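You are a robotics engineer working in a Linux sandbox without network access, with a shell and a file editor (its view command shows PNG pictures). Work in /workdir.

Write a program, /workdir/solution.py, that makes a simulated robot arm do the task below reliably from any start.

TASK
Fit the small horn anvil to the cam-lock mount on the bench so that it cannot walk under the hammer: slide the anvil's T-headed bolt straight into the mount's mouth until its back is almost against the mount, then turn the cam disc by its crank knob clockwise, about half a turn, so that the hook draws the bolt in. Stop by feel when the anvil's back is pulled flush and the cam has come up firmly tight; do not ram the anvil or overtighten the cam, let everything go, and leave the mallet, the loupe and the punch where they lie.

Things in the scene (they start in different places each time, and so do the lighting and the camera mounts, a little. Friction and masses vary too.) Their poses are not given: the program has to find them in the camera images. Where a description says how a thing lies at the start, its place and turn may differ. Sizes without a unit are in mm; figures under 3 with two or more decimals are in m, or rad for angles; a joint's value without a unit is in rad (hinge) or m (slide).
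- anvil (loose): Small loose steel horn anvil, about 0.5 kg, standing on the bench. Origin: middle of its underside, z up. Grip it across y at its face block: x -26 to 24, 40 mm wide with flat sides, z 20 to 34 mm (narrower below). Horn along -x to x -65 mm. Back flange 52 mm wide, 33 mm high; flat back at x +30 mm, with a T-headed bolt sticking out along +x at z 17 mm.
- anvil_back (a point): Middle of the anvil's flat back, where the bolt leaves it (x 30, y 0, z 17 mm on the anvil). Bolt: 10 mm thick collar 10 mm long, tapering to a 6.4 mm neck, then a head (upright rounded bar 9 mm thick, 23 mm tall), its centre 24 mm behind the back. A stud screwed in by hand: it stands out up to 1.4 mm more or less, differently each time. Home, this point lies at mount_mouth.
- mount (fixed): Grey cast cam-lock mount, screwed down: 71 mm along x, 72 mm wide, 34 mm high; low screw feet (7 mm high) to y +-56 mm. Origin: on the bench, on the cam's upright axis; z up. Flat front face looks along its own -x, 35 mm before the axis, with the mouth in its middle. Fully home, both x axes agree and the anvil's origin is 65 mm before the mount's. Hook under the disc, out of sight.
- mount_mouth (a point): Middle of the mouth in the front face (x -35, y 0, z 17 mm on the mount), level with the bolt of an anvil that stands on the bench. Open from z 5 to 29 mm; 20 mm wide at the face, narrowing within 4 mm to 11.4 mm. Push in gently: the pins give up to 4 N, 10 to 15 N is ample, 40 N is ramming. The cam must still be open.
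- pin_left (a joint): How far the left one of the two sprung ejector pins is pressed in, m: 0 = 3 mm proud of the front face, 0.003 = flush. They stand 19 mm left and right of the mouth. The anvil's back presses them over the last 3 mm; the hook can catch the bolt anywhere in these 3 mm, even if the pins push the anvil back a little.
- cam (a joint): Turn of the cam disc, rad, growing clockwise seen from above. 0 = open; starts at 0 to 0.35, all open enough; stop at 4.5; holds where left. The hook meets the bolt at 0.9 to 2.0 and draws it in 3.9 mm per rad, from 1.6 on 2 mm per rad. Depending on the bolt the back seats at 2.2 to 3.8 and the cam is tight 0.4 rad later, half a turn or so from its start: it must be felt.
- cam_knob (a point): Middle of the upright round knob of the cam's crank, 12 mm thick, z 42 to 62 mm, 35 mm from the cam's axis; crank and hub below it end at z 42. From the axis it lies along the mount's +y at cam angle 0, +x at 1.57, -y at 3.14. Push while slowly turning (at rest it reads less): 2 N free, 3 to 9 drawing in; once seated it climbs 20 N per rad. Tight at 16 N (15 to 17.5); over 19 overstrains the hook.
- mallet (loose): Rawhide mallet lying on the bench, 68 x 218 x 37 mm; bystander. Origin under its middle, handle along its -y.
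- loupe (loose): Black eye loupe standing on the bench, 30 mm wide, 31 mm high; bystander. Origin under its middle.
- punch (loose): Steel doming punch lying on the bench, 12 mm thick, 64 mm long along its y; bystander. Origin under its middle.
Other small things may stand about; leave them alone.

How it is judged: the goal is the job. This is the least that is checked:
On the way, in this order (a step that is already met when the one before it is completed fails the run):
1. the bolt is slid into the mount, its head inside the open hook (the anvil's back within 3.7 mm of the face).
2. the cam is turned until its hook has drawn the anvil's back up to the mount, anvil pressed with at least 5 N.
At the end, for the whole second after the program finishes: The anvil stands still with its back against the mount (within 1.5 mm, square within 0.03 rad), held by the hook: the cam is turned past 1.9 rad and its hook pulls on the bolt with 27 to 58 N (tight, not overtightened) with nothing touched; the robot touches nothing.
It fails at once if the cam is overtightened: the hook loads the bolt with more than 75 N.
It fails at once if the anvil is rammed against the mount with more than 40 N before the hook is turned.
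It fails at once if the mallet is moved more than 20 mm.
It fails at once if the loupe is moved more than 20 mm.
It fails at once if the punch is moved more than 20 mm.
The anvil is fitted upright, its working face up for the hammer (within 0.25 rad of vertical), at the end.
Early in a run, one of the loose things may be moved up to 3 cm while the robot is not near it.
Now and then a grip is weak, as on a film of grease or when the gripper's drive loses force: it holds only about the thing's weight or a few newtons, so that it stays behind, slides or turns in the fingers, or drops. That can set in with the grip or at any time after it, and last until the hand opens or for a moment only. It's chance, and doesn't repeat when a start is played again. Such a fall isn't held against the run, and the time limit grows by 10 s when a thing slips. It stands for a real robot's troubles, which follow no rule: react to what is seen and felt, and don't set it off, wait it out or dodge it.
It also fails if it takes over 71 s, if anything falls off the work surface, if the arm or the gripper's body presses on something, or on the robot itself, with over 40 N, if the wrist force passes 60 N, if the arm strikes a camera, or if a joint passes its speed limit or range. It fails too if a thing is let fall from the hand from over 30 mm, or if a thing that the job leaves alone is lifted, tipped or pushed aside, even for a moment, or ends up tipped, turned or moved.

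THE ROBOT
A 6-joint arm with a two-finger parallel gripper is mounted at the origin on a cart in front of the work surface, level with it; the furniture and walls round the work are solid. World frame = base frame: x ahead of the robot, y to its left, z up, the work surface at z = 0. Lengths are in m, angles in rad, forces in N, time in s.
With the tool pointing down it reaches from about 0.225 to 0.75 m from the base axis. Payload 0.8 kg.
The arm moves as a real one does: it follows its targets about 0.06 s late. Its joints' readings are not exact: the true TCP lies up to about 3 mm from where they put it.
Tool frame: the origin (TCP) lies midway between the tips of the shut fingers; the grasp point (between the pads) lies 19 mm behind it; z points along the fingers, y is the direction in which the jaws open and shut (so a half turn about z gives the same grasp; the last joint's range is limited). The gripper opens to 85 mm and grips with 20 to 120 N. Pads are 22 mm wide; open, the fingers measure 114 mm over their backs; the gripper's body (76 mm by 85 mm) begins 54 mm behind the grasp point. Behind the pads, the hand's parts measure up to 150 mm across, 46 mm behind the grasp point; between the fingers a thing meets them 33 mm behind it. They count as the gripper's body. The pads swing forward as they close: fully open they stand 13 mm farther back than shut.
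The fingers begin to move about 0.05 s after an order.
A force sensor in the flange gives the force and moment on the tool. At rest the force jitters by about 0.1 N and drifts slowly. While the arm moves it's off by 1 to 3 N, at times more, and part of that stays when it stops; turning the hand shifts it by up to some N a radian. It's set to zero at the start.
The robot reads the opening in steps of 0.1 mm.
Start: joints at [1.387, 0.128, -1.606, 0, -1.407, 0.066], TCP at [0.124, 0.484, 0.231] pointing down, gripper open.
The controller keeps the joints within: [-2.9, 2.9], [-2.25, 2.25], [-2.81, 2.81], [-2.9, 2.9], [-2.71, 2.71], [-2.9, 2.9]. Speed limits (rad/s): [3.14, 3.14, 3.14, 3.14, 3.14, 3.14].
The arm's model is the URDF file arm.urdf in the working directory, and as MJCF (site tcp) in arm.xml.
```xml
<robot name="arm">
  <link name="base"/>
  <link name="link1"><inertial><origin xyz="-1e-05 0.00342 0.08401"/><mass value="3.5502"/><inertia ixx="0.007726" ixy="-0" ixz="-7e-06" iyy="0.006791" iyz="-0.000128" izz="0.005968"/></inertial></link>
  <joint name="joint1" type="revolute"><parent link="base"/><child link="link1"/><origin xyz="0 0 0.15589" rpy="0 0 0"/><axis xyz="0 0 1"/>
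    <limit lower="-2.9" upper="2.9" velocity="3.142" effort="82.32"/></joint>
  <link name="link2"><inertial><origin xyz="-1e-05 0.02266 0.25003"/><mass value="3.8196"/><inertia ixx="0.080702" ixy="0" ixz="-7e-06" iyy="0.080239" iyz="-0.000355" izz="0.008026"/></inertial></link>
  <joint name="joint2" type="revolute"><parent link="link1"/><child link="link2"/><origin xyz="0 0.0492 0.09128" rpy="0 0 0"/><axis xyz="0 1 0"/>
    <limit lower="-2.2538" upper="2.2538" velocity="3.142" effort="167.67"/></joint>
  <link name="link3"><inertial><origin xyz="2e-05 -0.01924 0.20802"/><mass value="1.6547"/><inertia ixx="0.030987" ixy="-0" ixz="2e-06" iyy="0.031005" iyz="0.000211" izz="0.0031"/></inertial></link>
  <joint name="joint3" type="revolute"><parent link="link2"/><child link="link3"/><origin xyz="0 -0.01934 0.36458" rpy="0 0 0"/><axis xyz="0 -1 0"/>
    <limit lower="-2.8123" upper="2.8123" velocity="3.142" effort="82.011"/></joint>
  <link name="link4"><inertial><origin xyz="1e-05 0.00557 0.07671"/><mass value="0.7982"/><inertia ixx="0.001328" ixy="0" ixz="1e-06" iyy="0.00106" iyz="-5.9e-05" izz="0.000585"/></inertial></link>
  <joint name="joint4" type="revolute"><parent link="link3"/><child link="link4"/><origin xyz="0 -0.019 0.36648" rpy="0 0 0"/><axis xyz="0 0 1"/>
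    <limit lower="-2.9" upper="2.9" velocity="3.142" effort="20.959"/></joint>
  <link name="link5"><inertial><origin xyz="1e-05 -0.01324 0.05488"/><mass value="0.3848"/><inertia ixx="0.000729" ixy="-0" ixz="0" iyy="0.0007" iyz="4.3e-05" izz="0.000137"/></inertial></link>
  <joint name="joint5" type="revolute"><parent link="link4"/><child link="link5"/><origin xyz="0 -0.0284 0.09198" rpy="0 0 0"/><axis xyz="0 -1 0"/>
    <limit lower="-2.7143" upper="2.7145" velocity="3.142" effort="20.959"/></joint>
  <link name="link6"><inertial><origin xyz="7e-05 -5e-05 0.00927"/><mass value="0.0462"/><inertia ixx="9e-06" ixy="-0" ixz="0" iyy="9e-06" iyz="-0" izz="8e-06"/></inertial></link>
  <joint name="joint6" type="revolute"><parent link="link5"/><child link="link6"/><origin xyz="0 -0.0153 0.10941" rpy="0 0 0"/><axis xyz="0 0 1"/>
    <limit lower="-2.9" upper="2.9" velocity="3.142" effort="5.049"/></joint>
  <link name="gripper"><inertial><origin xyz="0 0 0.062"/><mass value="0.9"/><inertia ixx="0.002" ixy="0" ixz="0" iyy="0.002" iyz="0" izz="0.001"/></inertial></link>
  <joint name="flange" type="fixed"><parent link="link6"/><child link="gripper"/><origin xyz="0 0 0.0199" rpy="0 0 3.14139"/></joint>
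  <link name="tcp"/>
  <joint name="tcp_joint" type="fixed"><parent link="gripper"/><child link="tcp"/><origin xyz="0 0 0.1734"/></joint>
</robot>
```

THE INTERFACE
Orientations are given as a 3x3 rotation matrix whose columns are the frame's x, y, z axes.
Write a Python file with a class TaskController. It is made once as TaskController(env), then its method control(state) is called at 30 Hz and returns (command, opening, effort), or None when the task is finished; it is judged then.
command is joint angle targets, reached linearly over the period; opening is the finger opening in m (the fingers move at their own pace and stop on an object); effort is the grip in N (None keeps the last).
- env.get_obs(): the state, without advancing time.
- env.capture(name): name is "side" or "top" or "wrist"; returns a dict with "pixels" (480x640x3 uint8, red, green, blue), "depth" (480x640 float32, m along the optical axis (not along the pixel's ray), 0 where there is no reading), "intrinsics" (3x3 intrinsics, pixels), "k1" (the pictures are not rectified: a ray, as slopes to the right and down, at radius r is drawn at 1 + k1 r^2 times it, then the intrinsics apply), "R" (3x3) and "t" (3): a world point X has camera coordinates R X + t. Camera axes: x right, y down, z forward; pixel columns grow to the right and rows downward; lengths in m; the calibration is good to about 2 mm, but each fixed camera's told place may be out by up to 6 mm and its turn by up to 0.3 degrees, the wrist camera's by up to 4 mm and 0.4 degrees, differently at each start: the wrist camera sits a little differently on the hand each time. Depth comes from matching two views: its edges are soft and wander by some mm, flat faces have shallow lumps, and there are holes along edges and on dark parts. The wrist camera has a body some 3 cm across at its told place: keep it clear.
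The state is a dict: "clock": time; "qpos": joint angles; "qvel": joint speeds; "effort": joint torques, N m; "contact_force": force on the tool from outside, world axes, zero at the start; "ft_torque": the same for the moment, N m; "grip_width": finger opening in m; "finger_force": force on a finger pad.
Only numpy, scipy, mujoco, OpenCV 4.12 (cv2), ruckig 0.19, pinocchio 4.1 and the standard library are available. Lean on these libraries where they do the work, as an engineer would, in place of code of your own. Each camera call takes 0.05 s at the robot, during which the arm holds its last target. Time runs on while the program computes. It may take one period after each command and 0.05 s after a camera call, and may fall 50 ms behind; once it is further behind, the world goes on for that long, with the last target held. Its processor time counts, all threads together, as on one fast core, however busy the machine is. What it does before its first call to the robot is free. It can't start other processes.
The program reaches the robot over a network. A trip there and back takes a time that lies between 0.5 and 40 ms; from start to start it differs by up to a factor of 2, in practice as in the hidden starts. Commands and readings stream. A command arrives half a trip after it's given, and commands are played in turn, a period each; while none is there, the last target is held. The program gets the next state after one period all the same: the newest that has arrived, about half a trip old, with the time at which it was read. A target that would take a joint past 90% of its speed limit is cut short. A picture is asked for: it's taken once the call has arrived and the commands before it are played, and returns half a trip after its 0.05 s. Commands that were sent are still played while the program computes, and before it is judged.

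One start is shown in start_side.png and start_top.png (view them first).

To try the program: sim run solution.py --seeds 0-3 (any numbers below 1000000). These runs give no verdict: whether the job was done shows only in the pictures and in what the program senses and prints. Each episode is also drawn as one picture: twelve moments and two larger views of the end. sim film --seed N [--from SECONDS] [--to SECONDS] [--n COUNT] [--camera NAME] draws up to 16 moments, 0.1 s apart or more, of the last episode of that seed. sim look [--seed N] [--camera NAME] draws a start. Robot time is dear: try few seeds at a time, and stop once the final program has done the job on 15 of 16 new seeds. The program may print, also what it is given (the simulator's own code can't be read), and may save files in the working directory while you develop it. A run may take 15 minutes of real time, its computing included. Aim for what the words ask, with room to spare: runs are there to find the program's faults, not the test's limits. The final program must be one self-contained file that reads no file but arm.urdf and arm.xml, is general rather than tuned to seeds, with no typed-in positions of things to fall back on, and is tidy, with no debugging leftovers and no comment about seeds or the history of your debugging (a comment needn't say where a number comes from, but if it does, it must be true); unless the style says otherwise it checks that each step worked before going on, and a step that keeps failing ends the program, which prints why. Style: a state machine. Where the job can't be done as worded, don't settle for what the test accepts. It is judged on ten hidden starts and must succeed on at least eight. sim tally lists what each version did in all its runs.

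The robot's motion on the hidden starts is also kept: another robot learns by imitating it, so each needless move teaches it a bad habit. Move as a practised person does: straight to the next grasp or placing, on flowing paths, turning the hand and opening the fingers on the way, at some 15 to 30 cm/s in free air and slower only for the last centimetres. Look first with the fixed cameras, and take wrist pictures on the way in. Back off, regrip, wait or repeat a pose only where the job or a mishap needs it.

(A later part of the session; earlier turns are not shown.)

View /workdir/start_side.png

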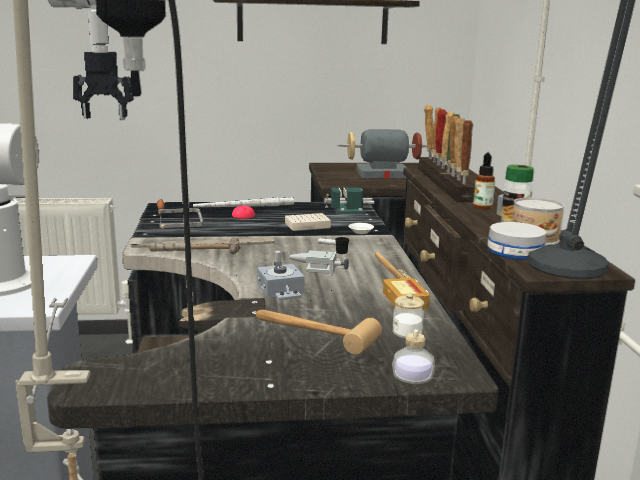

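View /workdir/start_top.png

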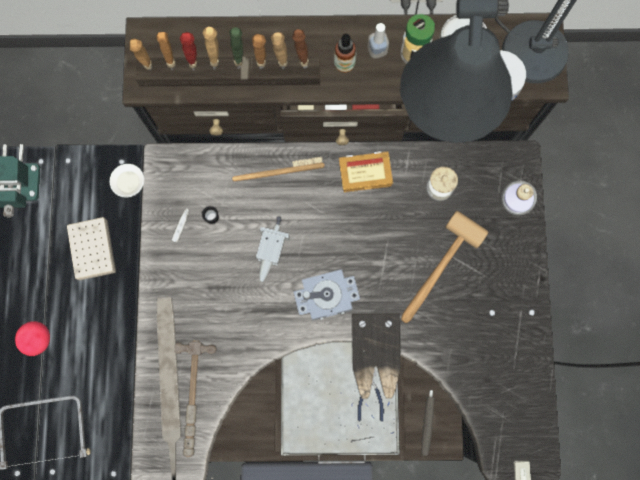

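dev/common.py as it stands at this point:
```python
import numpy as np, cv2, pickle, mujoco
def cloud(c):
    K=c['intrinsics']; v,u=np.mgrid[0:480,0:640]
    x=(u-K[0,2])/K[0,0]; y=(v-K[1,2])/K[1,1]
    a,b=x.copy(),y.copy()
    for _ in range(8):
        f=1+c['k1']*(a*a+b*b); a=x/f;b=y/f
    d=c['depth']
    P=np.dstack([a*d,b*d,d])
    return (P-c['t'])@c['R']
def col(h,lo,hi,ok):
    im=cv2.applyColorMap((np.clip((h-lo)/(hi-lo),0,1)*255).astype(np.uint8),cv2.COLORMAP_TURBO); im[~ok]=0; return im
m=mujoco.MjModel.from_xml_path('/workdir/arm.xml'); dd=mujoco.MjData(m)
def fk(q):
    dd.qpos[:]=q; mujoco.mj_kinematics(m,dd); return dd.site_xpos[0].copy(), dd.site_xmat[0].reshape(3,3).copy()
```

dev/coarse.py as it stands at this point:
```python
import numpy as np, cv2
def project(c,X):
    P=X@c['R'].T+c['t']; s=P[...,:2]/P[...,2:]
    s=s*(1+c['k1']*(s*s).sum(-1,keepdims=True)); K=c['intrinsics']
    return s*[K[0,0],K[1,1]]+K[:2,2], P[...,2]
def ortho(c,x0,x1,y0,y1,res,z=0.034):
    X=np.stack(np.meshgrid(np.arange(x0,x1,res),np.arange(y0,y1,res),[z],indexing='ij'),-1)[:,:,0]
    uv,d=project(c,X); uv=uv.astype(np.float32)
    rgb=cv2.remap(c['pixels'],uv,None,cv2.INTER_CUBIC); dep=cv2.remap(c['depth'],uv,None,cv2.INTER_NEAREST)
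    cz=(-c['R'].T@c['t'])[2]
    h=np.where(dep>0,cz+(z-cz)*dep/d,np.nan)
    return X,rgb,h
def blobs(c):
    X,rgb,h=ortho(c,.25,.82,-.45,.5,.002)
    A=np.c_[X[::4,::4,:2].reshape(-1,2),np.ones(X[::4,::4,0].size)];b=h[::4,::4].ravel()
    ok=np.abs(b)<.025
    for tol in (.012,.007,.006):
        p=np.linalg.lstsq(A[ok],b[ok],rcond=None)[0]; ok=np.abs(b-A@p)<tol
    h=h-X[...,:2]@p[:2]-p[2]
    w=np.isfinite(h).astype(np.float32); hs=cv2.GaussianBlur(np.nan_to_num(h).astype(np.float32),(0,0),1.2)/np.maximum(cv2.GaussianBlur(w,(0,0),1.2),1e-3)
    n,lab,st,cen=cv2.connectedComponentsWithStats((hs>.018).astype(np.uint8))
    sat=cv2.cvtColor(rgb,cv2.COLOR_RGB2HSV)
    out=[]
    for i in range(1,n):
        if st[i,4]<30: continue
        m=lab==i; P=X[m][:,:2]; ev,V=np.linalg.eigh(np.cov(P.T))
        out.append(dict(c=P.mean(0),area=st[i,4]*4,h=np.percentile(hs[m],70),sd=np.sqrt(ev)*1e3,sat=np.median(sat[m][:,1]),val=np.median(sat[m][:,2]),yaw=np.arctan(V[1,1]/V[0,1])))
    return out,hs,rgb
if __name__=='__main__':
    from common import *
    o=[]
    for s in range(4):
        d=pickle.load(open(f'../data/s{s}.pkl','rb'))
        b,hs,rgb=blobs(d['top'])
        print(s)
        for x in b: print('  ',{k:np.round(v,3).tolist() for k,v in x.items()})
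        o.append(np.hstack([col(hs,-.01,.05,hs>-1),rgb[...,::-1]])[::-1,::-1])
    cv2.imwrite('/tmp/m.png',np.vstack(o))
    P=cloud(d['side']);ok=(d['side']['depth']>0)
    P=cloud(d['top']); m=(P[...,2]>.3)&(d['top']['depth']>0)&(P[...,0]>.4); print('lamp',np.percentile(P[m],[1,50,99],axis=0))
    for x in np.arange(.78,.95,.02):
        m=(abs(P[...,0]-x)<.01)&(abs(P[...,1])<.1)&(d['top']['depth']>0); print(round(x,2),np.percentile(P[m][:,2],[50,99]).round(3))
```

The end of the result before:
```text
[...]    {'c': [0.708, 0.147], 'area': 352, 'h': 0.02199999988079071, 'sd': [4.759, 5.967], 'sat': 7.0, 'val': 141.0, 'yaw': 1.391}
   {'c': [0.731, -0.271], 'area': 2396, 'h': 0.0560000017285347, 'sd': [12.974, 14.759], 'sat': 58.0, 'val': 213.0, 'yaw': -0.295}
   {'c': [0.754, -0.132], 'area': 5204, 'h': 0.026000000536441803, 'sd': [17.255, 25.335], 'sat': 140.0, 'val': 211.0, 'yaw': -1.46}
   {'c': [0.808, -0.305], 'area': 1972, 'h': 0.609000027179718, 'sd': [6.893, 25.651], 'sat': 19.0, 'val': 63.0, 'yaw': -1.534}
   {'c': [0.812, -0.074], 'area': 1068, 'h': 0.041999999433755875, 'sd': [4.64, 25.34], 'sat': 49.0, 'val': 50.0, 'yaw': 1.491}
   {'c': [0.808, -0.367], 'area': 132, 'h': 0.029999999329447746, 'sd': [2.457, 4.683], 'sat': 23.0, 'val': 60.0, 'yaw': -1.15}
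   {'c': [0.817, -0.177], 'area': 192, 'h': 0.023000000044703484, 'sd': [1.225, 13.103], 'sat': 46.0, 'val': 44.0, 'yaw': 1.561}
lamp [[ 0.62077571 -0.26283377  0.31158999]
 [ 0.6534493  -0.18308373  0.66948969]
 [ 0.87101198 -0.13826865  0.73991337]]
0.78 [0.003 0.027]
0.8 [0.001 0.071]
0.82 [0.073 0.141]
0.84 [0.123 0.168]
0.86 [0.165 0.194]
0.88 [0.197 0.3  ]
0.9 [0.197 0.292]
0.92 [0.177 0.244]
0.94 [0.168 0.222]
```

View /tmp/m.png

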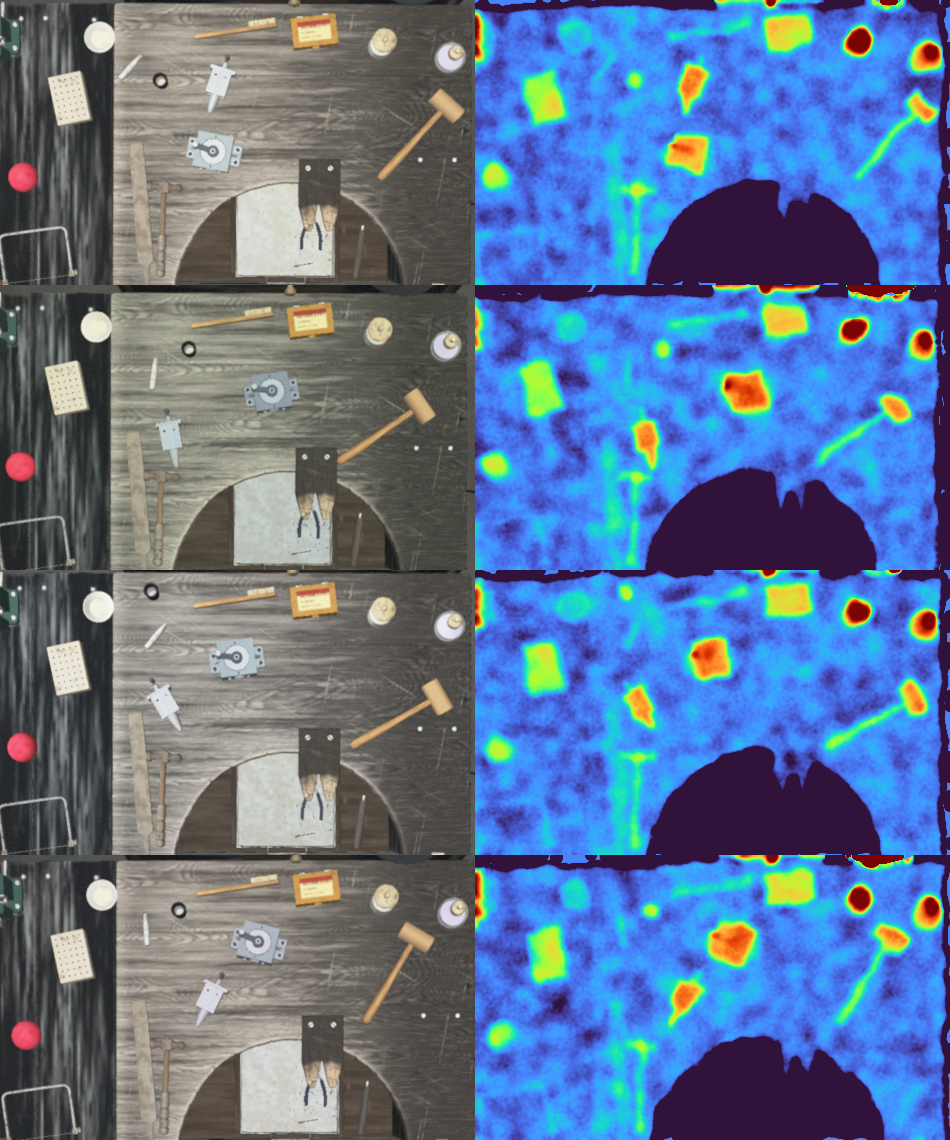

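```bash
cd /workdir/dev; cat coarse.py | sed '/^if __name__/,$d' > explore.py; cat >> explore.py <<'E'
import mujoco, pickle, time
from scipy.spatial.transform import Rotation
class TaskController:
    def __init__(s, env):
        s.env=env; s.m=mujoco.MjModel.from_xml_path('arm.xml'); s.d=mujoco.MjData(s.m); s.g=s.run(); s.log=[]; s.pics={}; s.open=.085; s.tag=''
    def fk(s,q):
        s.d.qpos[:]=q; mujoco.mj_kinematics(s.m,s.d); mujoco.mj_comPos(s.m,s.d); return s.d.site_xpos[0].copy(), s.d.site_xmat[0].reshape(3,3).copy()
    def ik(s,p):
        c,n=np.cos(p[3]),np.sin(p[3]); Rt=np.array([[c,n,0],[n,-c,0],[0,0,-1]]); q=s.q.copy(); J=np.zeros((6,6))
        for _ in range(4):
            x,R=s.fk(q); mujoco.mj_jacSite(s.m,s.d,J[:3],J[3:],0)
            q+=np.linalg.solve(J,np.r_[p[:3]-x,Rotation.from_matrix(Rt@R.T).as_rotvec()])
        return q
    def go(s,p,T):
        a=s.p.copy(); n=int(T*30)
        for i in range(1,n+1):
            u=i/n; s.p=a+(np.array(p)-a)*u**3*(10-15*u+6*u*u); yield
    def wait(s,T):
        for i in range(int(T*30)): yield
    def pic(s,n): s.pics[n]=s.env.capture('wrist'); s.pics[n]['p']=s.p.copy(); s.pics[n]['q']=s.st['qpos']
    def run(s):
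        s.q=s.st['qpos'].copy(); x,R=s.fk(s.q); s.p=np.r_[x,np.arctan2(R[1,0],R[0,0])]
        b,_,_=blobs(s.env.capture('top'))
        b=[x for x in b if x['sat']<45 and .028<x['h']<.041]
        A=min(b,key=lambda x:np.linalg.norm(x['sd']-[11.5,22.5])); M=min(b,key=lambda x:np.linalg.norm(x['sd']-[21,23]))
        a=A['c']+.004*np.array([np.cos(A['yaw']),np.sin(A['yaw'])]); ya=A['yaw']; m=M['c']
        s.tag='approach'; yield from s.go([*a,.09,ya],2.5); s.pic('a0'); yield from s.wait(.5); s.pic('a1')
        yield from s.go([*a,.05,ya],.7); yield from s.wait(.3); s.pic('a2')
        yield from s.go([*a,.014,ya],.7); yield from s.wait(.3); s.pic('a3')
        s.tag='close'; s.open=.0; yield from s.wait(1.2); s.pic('a4')
        s.tag='lift'; yield from s.go([*a,.085,ya],.8); yield from s.wait(.6)
        s.tag='carry'; yield from s.go([m[0]-.125,m[1],.085,0],1.5); yield from s.wait(.3); s.pic('m0')
        yield from s.go([m[0]-.125,m[1],.034,0],.8); yield from s.wait(.3); s.pic('m1')
        yield from s.go([m[0]-.125,m[1],.085,0],.8)
        yield from s.go([*a,.085,ya],1.5); yield from s.go([*a,.018,ya],1.)
        s.tag='touch'; f0=s.st['contact_force'][2]
        for i in range(100):
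            s.p[2]-=.0001; yield
            if s.st['contact_force'][2]-f0>12: break
        yield from s.wait(.5)
        s.tag='open'; s.open=.06; yield from s.wait(.6)
        yield from s.go([*a,.09,ya],.8); s.open=.03
        s.tag='toknob'; yield from s.go([m[0]-.065,m[1],.09,0],1.5);yield from s.wait(.2); s.pic('k0')
        yield from s.go([m[0],m[1]+.035,.09,1.57],1.2);yield from s.wait(.3); s.pic('k1')
        s.open=.016; yield from s.wait(.7); s.pic('k2')
        s.tag='turn'; th=0
        for w,T in ((1.,2.2),(0,1),(.3,3),(0,1),(.15,3),(0,1)):
            for i in range(int(T*30)):
                th+=w/30; s.p=np.array([m[0]+.035*np.sin(th),m[1]+.035*np.cos(th),.09,1.57-th]); yield
        s.pic('k3'); s.tag='back'
        for i in range(100):
                th-=1/30; s.p=np.array([m[0]+.035*np.sin(th),m[1]+.035*np.cos(th),.09,1.57-th]); yield
        yield from s.wait(1)
        f=f'/workdir/data/ex_{int(m[0]*1000)}.pkl'; pickle.dump((s.log,s.pics),open(f,'wb')); print(f)
    def control(s, st):
        s.st=st
        try: next(s.g)
        except StopIteration: return None
        s.q=s.ik(s.p); s.log.append((s.tag,s.p.copy(),s.q.copy(),st))
        return s.q,s.open,80.
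E
cd ..; sim run dev/explore.py --seeds 1-2
```

```text
seed 1: stopped at 14.07 s: the force at the wrist passed 60 N (14.07 s)
  peaks (forces smoothed over 0.04 s; joint_speed as a share of its limit): {'wrist_N': 63.67, 'joint_speed': 0.27}
seed 2: ran (38.71 s)
  peaks (forces smoothed over 0.04 s; joint_speed as a share of its limit): {'wrist_N': 8.34, 'joint_speed': 0.73}
  printed:
    /workdir/data/ex_641.pkl
seed 1 drawn, picture: /workdir/pics/film_6_1.png
seed 2 drawn, picture: /workdir/pics/film_6_2.png
2 run
```

View /workdir/pics/film_6_1.png

```bash
cd /workdir/dev; python -c "import matplotlib" ; cat >> common.py <<'E'
def plot(series,fn,W=1500,H=220):
    "series: list of (title,t,Y)"
    out=[]
    for title,t,Y in series:
        Y=np.asarray(Y,float).reshape(len(t),-1); t=np.asarray(t); im=np.full((H,W,3),255,np.uint8)
        lo,hi=np.nanmin(Y),np.nanmax(Y); hi+=1e-9
        X=lambda t_:70+(t_-t.min())/(np.ptp(t)+1e-9)*(W-80); Yp=lambda y:H-20-(y-lo)/(hi-lo)*(H-35)
        def ticks(a,b,n):
            s=10**np.floor(np.log10((b-a)/n)); s*=[k for k in (1,2,5,10) if (b-a)/(s*k)<=n][0]; return np.arange(np.ceil(a/s)*s,b,s)
        for y in ticks(lo,hi,8): cv2.line(im,(70,int(Yp(y))),(W,int(Yp(y))),(220,)*3); cv2.putText(im,f'{y:.4g}',(2,int(Yp(y))+4),0,.4,(0,0,0))
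        for x in ticks(t.min(),t.max(),25): cv2.line(im,(int(X(x)),0),(int(X(x)),H-20),(220,)*3); cv2.putText(im,f'{x:.3g}',(int(X(x))-8,H-5),0,.4,(0,0,0))
        for k in range(Y.shape[1]): cv2.polylines(im,[np.c_[X(t),Yp(Y[:,k])].astype(np.int32)],False,[(0,0,220),(0,160,0),(220,0,0),(0,150,220),(200,0,200),(0,0,0)][k],1,cv2.LINE_AA)
        cv2.putText(im,title,(80,12),0,.5,(0,0,0)); out.append(im)
    cv2.imwrite(fn,np.vstack(out))
E
python -c "
from common import *
log,pics=pickle.load(open('../data/ex_641.pkl','rb'))
t=[l[3]['clock'] for l in log]; g=lambda k:[l[3][k] for l in log]
P=np.array([fk(l[3]['qpos'])[0] for l in log]); C=np.array([l[1] for l in log])
plot([('F',t,g('contact_force')),('T',t,g('ft_torque')),('ff',t,g('finger_force')),('w',t,g('grip_width')),('yaw',t,C[:,3]),('xyz',t,P),('err',t,np.clip((P-C[:,:3])*1e3,-3,3))],'/tmp/p.png')
print(list(pics)); ims=[pics[k]['pixels'][...,::-1] for k in ('a0','a1','a3','a4','m0','m1','k0','k1','k2')]
cv2.imwrite('/tmp/m.png',np.vstack([np.hstack(ims[i:i+3]) for i in (0,3,6)]))
"
```

View /tmp/p.png

View /tmp/m.png

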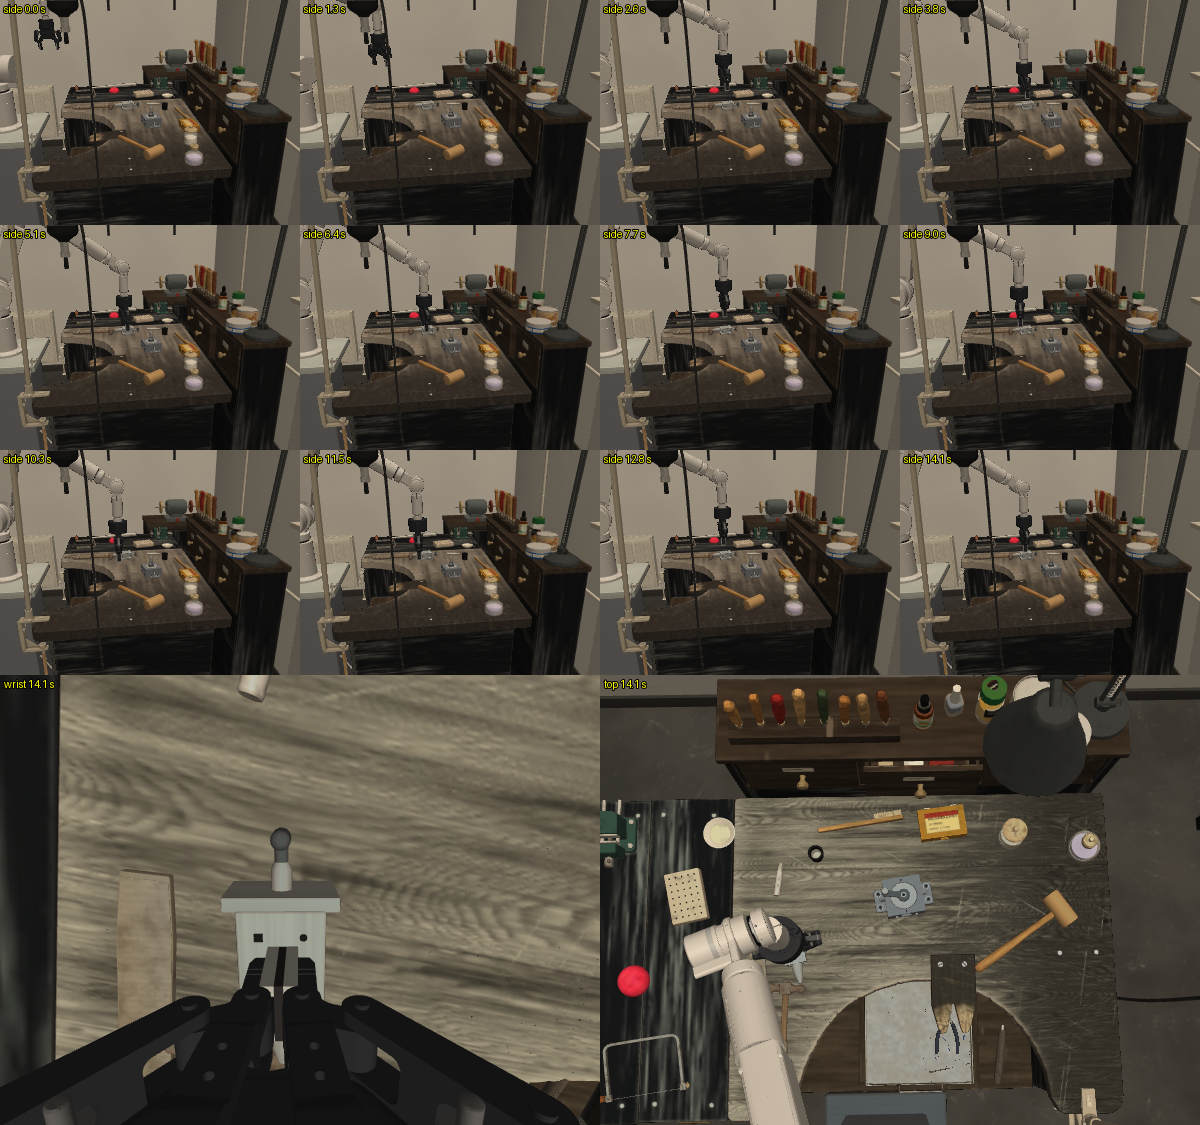

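```text
['a0', 'a1', 'a2', 'a3', 'a4', 'm0', 'm1', 'k0', 'k1', 'k2', 'k3']
Traceback (most recent call last):
  File "<string>", line 1, in <module>
    import matplotlib
ModuleNotFoundError: No module named 'matplotlib'
```

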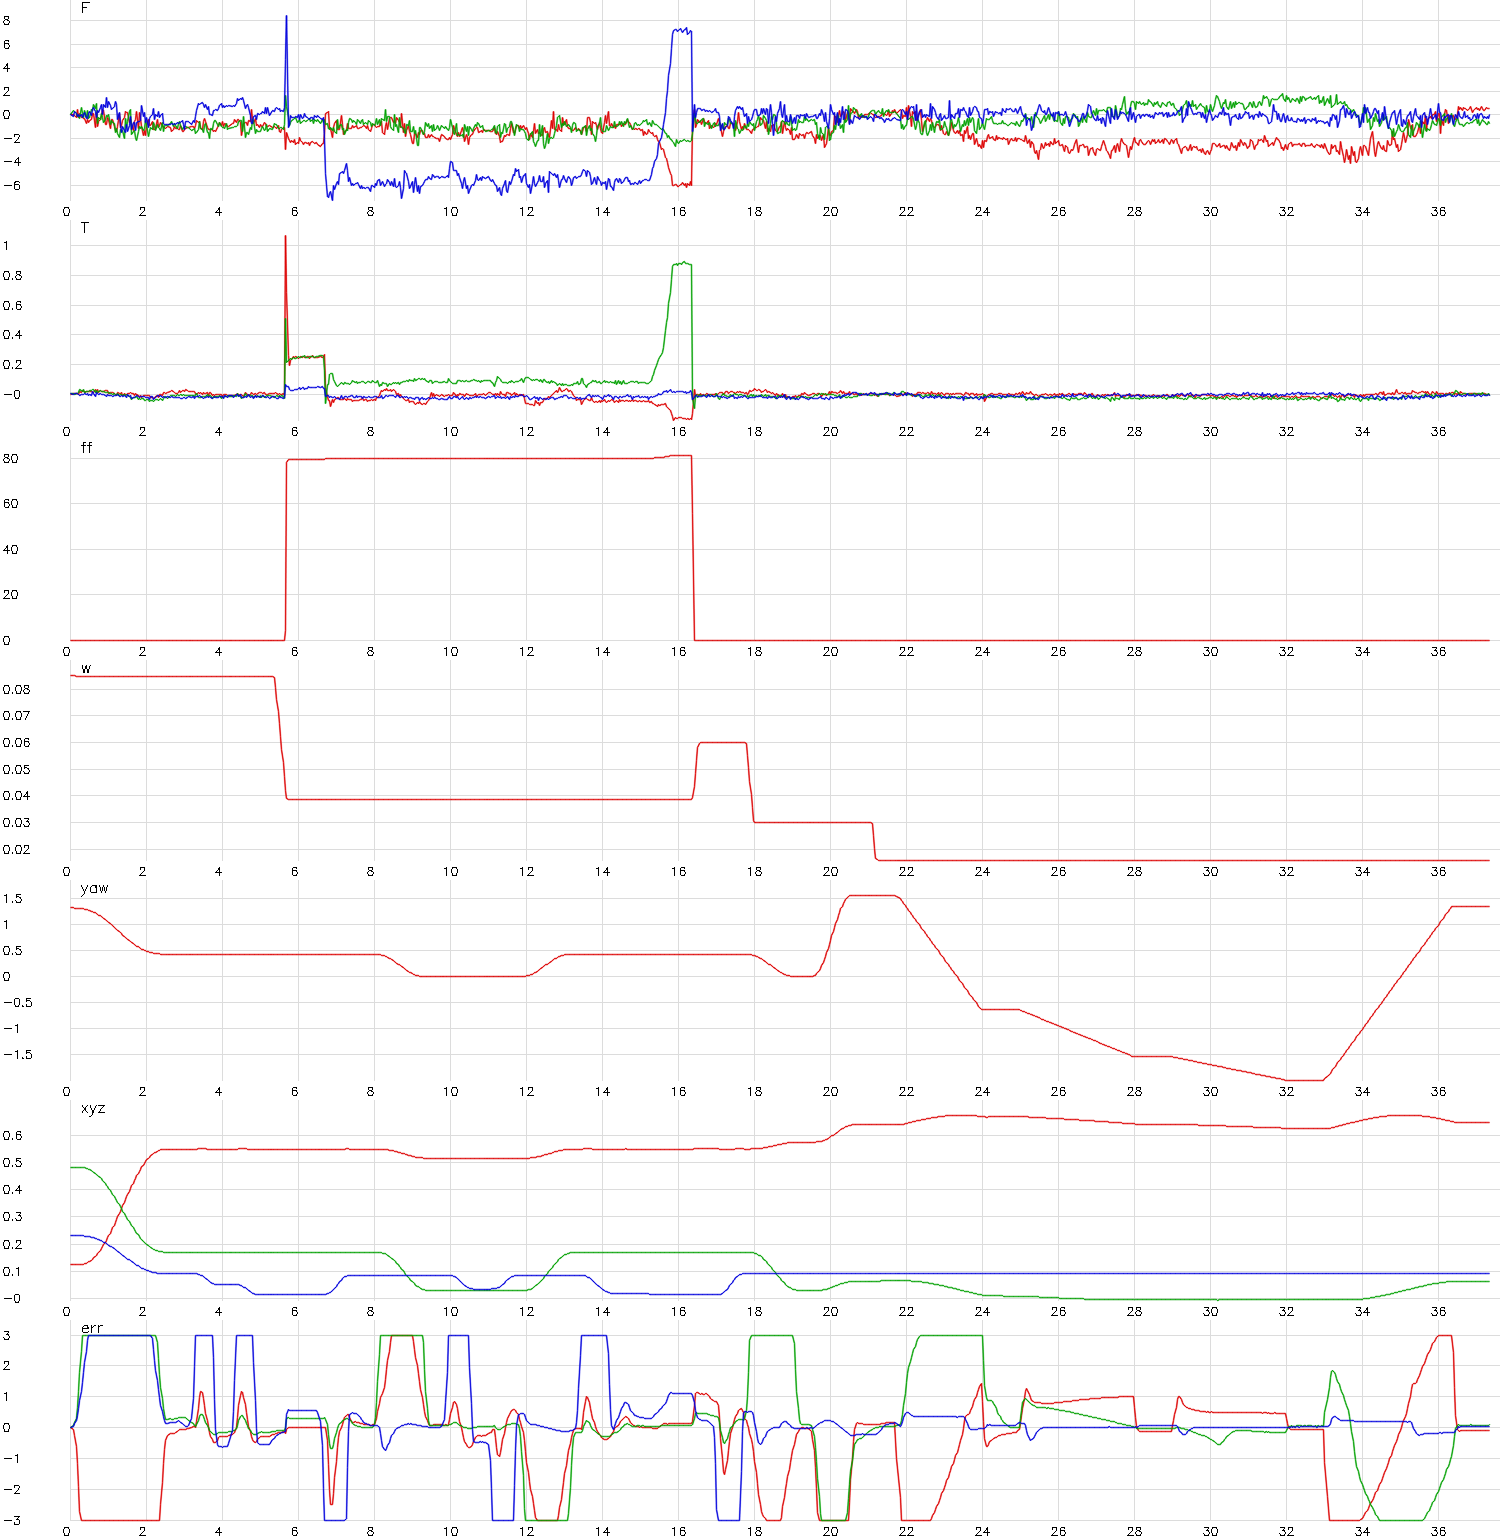

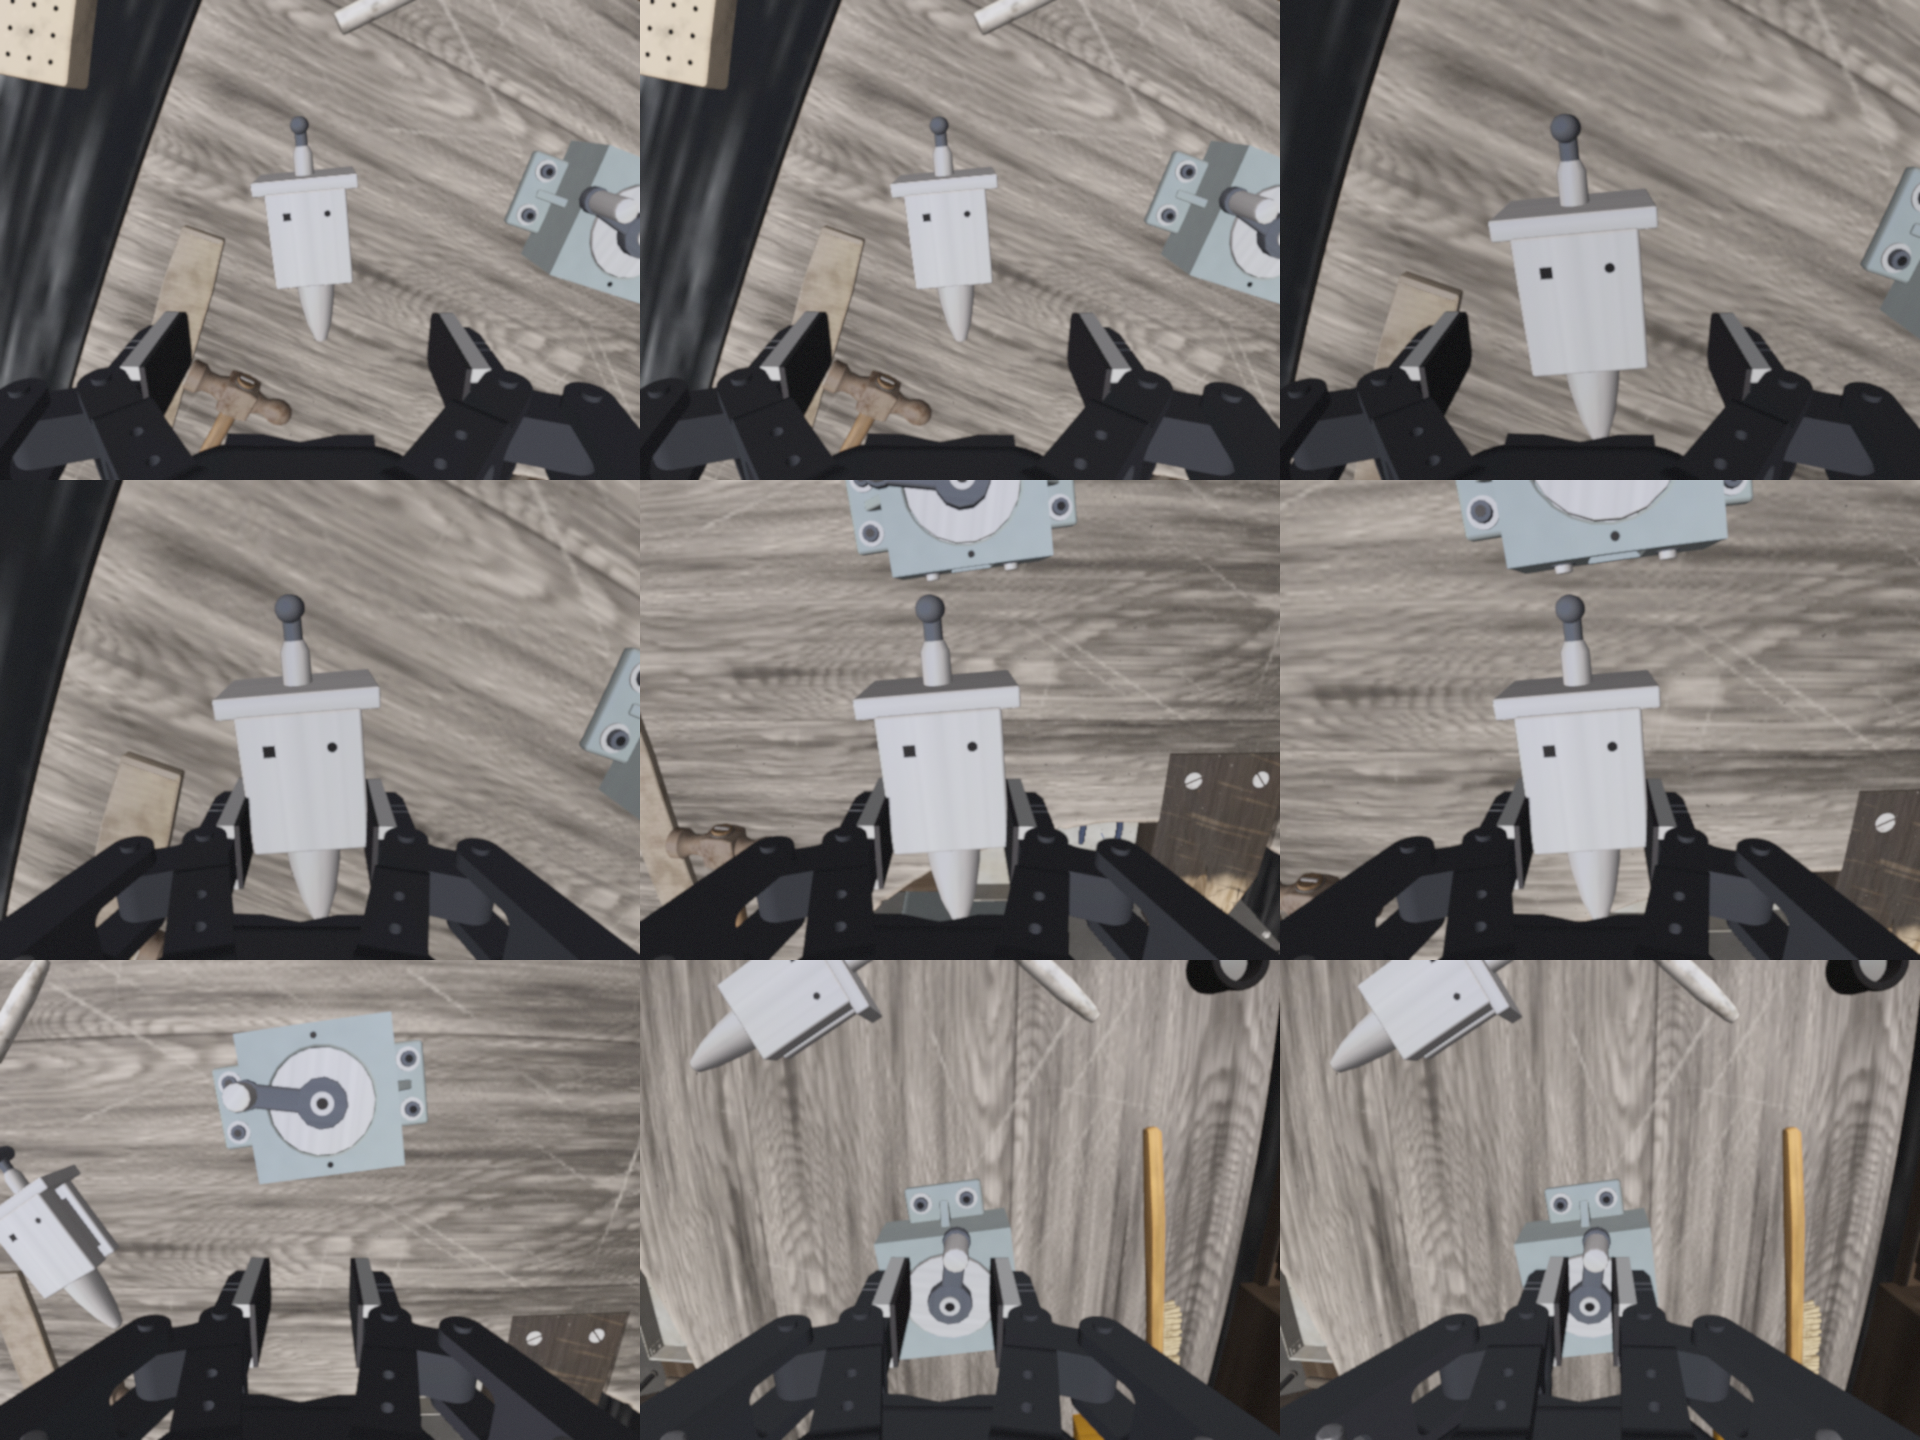

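```bash
cd /workdir/dev; python -c "
from common import *
from coarse import *
log,pics=pickle.load(open('../data/ex_641.pkl','rb'))
def view(c,cx,cy,yaw,z,r=.075,res=.0002):
    g=np.arange(-r,r,res); a,b=np.meshgrid(-g,-g,indexing='ij')
    X=np.dstack([cx+a*np.cos(yaw)-b*np.sin(yaw),cy+a*np.sin(yaw)+b*np.cos(yaw),a*0+z])
    uv,_=project(c,X); im=cv2.remap(c['pixels'],uv.astype(np.float32),None,cv2.INTER_CUBIC)[...,::-1].copy()
    for k in range(-7,8):
        p=int((r-k*.01)/res); cv2.line(im,(p,0),(p,10),(0,0,255)); cv2.line(im,(0,p),(10,p),(0,0,255))
    return im
k=pics['k0'];a=pics['a2']; print(k['p'],a['p'])
im=[view(k,k['p'][0]+.067,k['p'][1]-.002,.12,.034),view(a,*a['p'][:2],a['p'][3]+.075,.034)]
d=[cv2.resize(col(cloud(c)[...,2],-.01,.07,c['depth']>0),(750,562)) for c in (k,pics['m1'])]
cv2.imwrite('/tmp/m.png',np.vstack([np.hstack(im),np.hstack(d)]))
for n,c in pics.items():
    p,R=fk(c['q']); print(n,(R.T@(-c['R'].T@c['t']-p)).round(4))
    P=cloud(c); z=P[...,2][c['depth']>0]; print('   bench',np.median(z[abs(z)<.012]).round(4),'top',np.median(z[abs(z-.034)<.008]).round(4))
"
```

View /tmp/m.png

```text
[0.57671086 0.02835805 0.09       0.        ] [0.55082652 0.16946315 0.05       0.4362476 ]
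a0 [ 0.0711  0.0044 -0.1422]
   bench 0.0004 top 0.0346
a1 [ 0.0711  0.0044 -0.1422]
   bench 0.0004 top 0.0346
a2 [ 0.0711  0.0044 -0.1422]
   bench 0.0005 top 0.0344
a3 [ 0.0711  0.0044 -0.1422]
   bench 0.0006 top 0.0344
a4 [ 0.0711  0.0044 -0.1422]
   bench 0.0006 top 0.0345
m0 [ 0.0711  0.0044 -0.1422]
   bench 0.0006 top 0.0353
m1 [ 0.0711  0.0044 -0.1422]
   bench 0.0006 top 0.0353
k0 [ 0.0711  0.0044 -0.1422]
   bench 0.0007 top 0.0349
k1 [ 0.0711  0.0044 -0.1422]
   bench 0.0007 top 0.0343
k2 [ 0.0711  0.0044 -0.1422]
   bench 0.0007 top 0.0341
k3 [ 0.0711  0.0044 -0.1422]
   bench 0.0003 top 0.033
```

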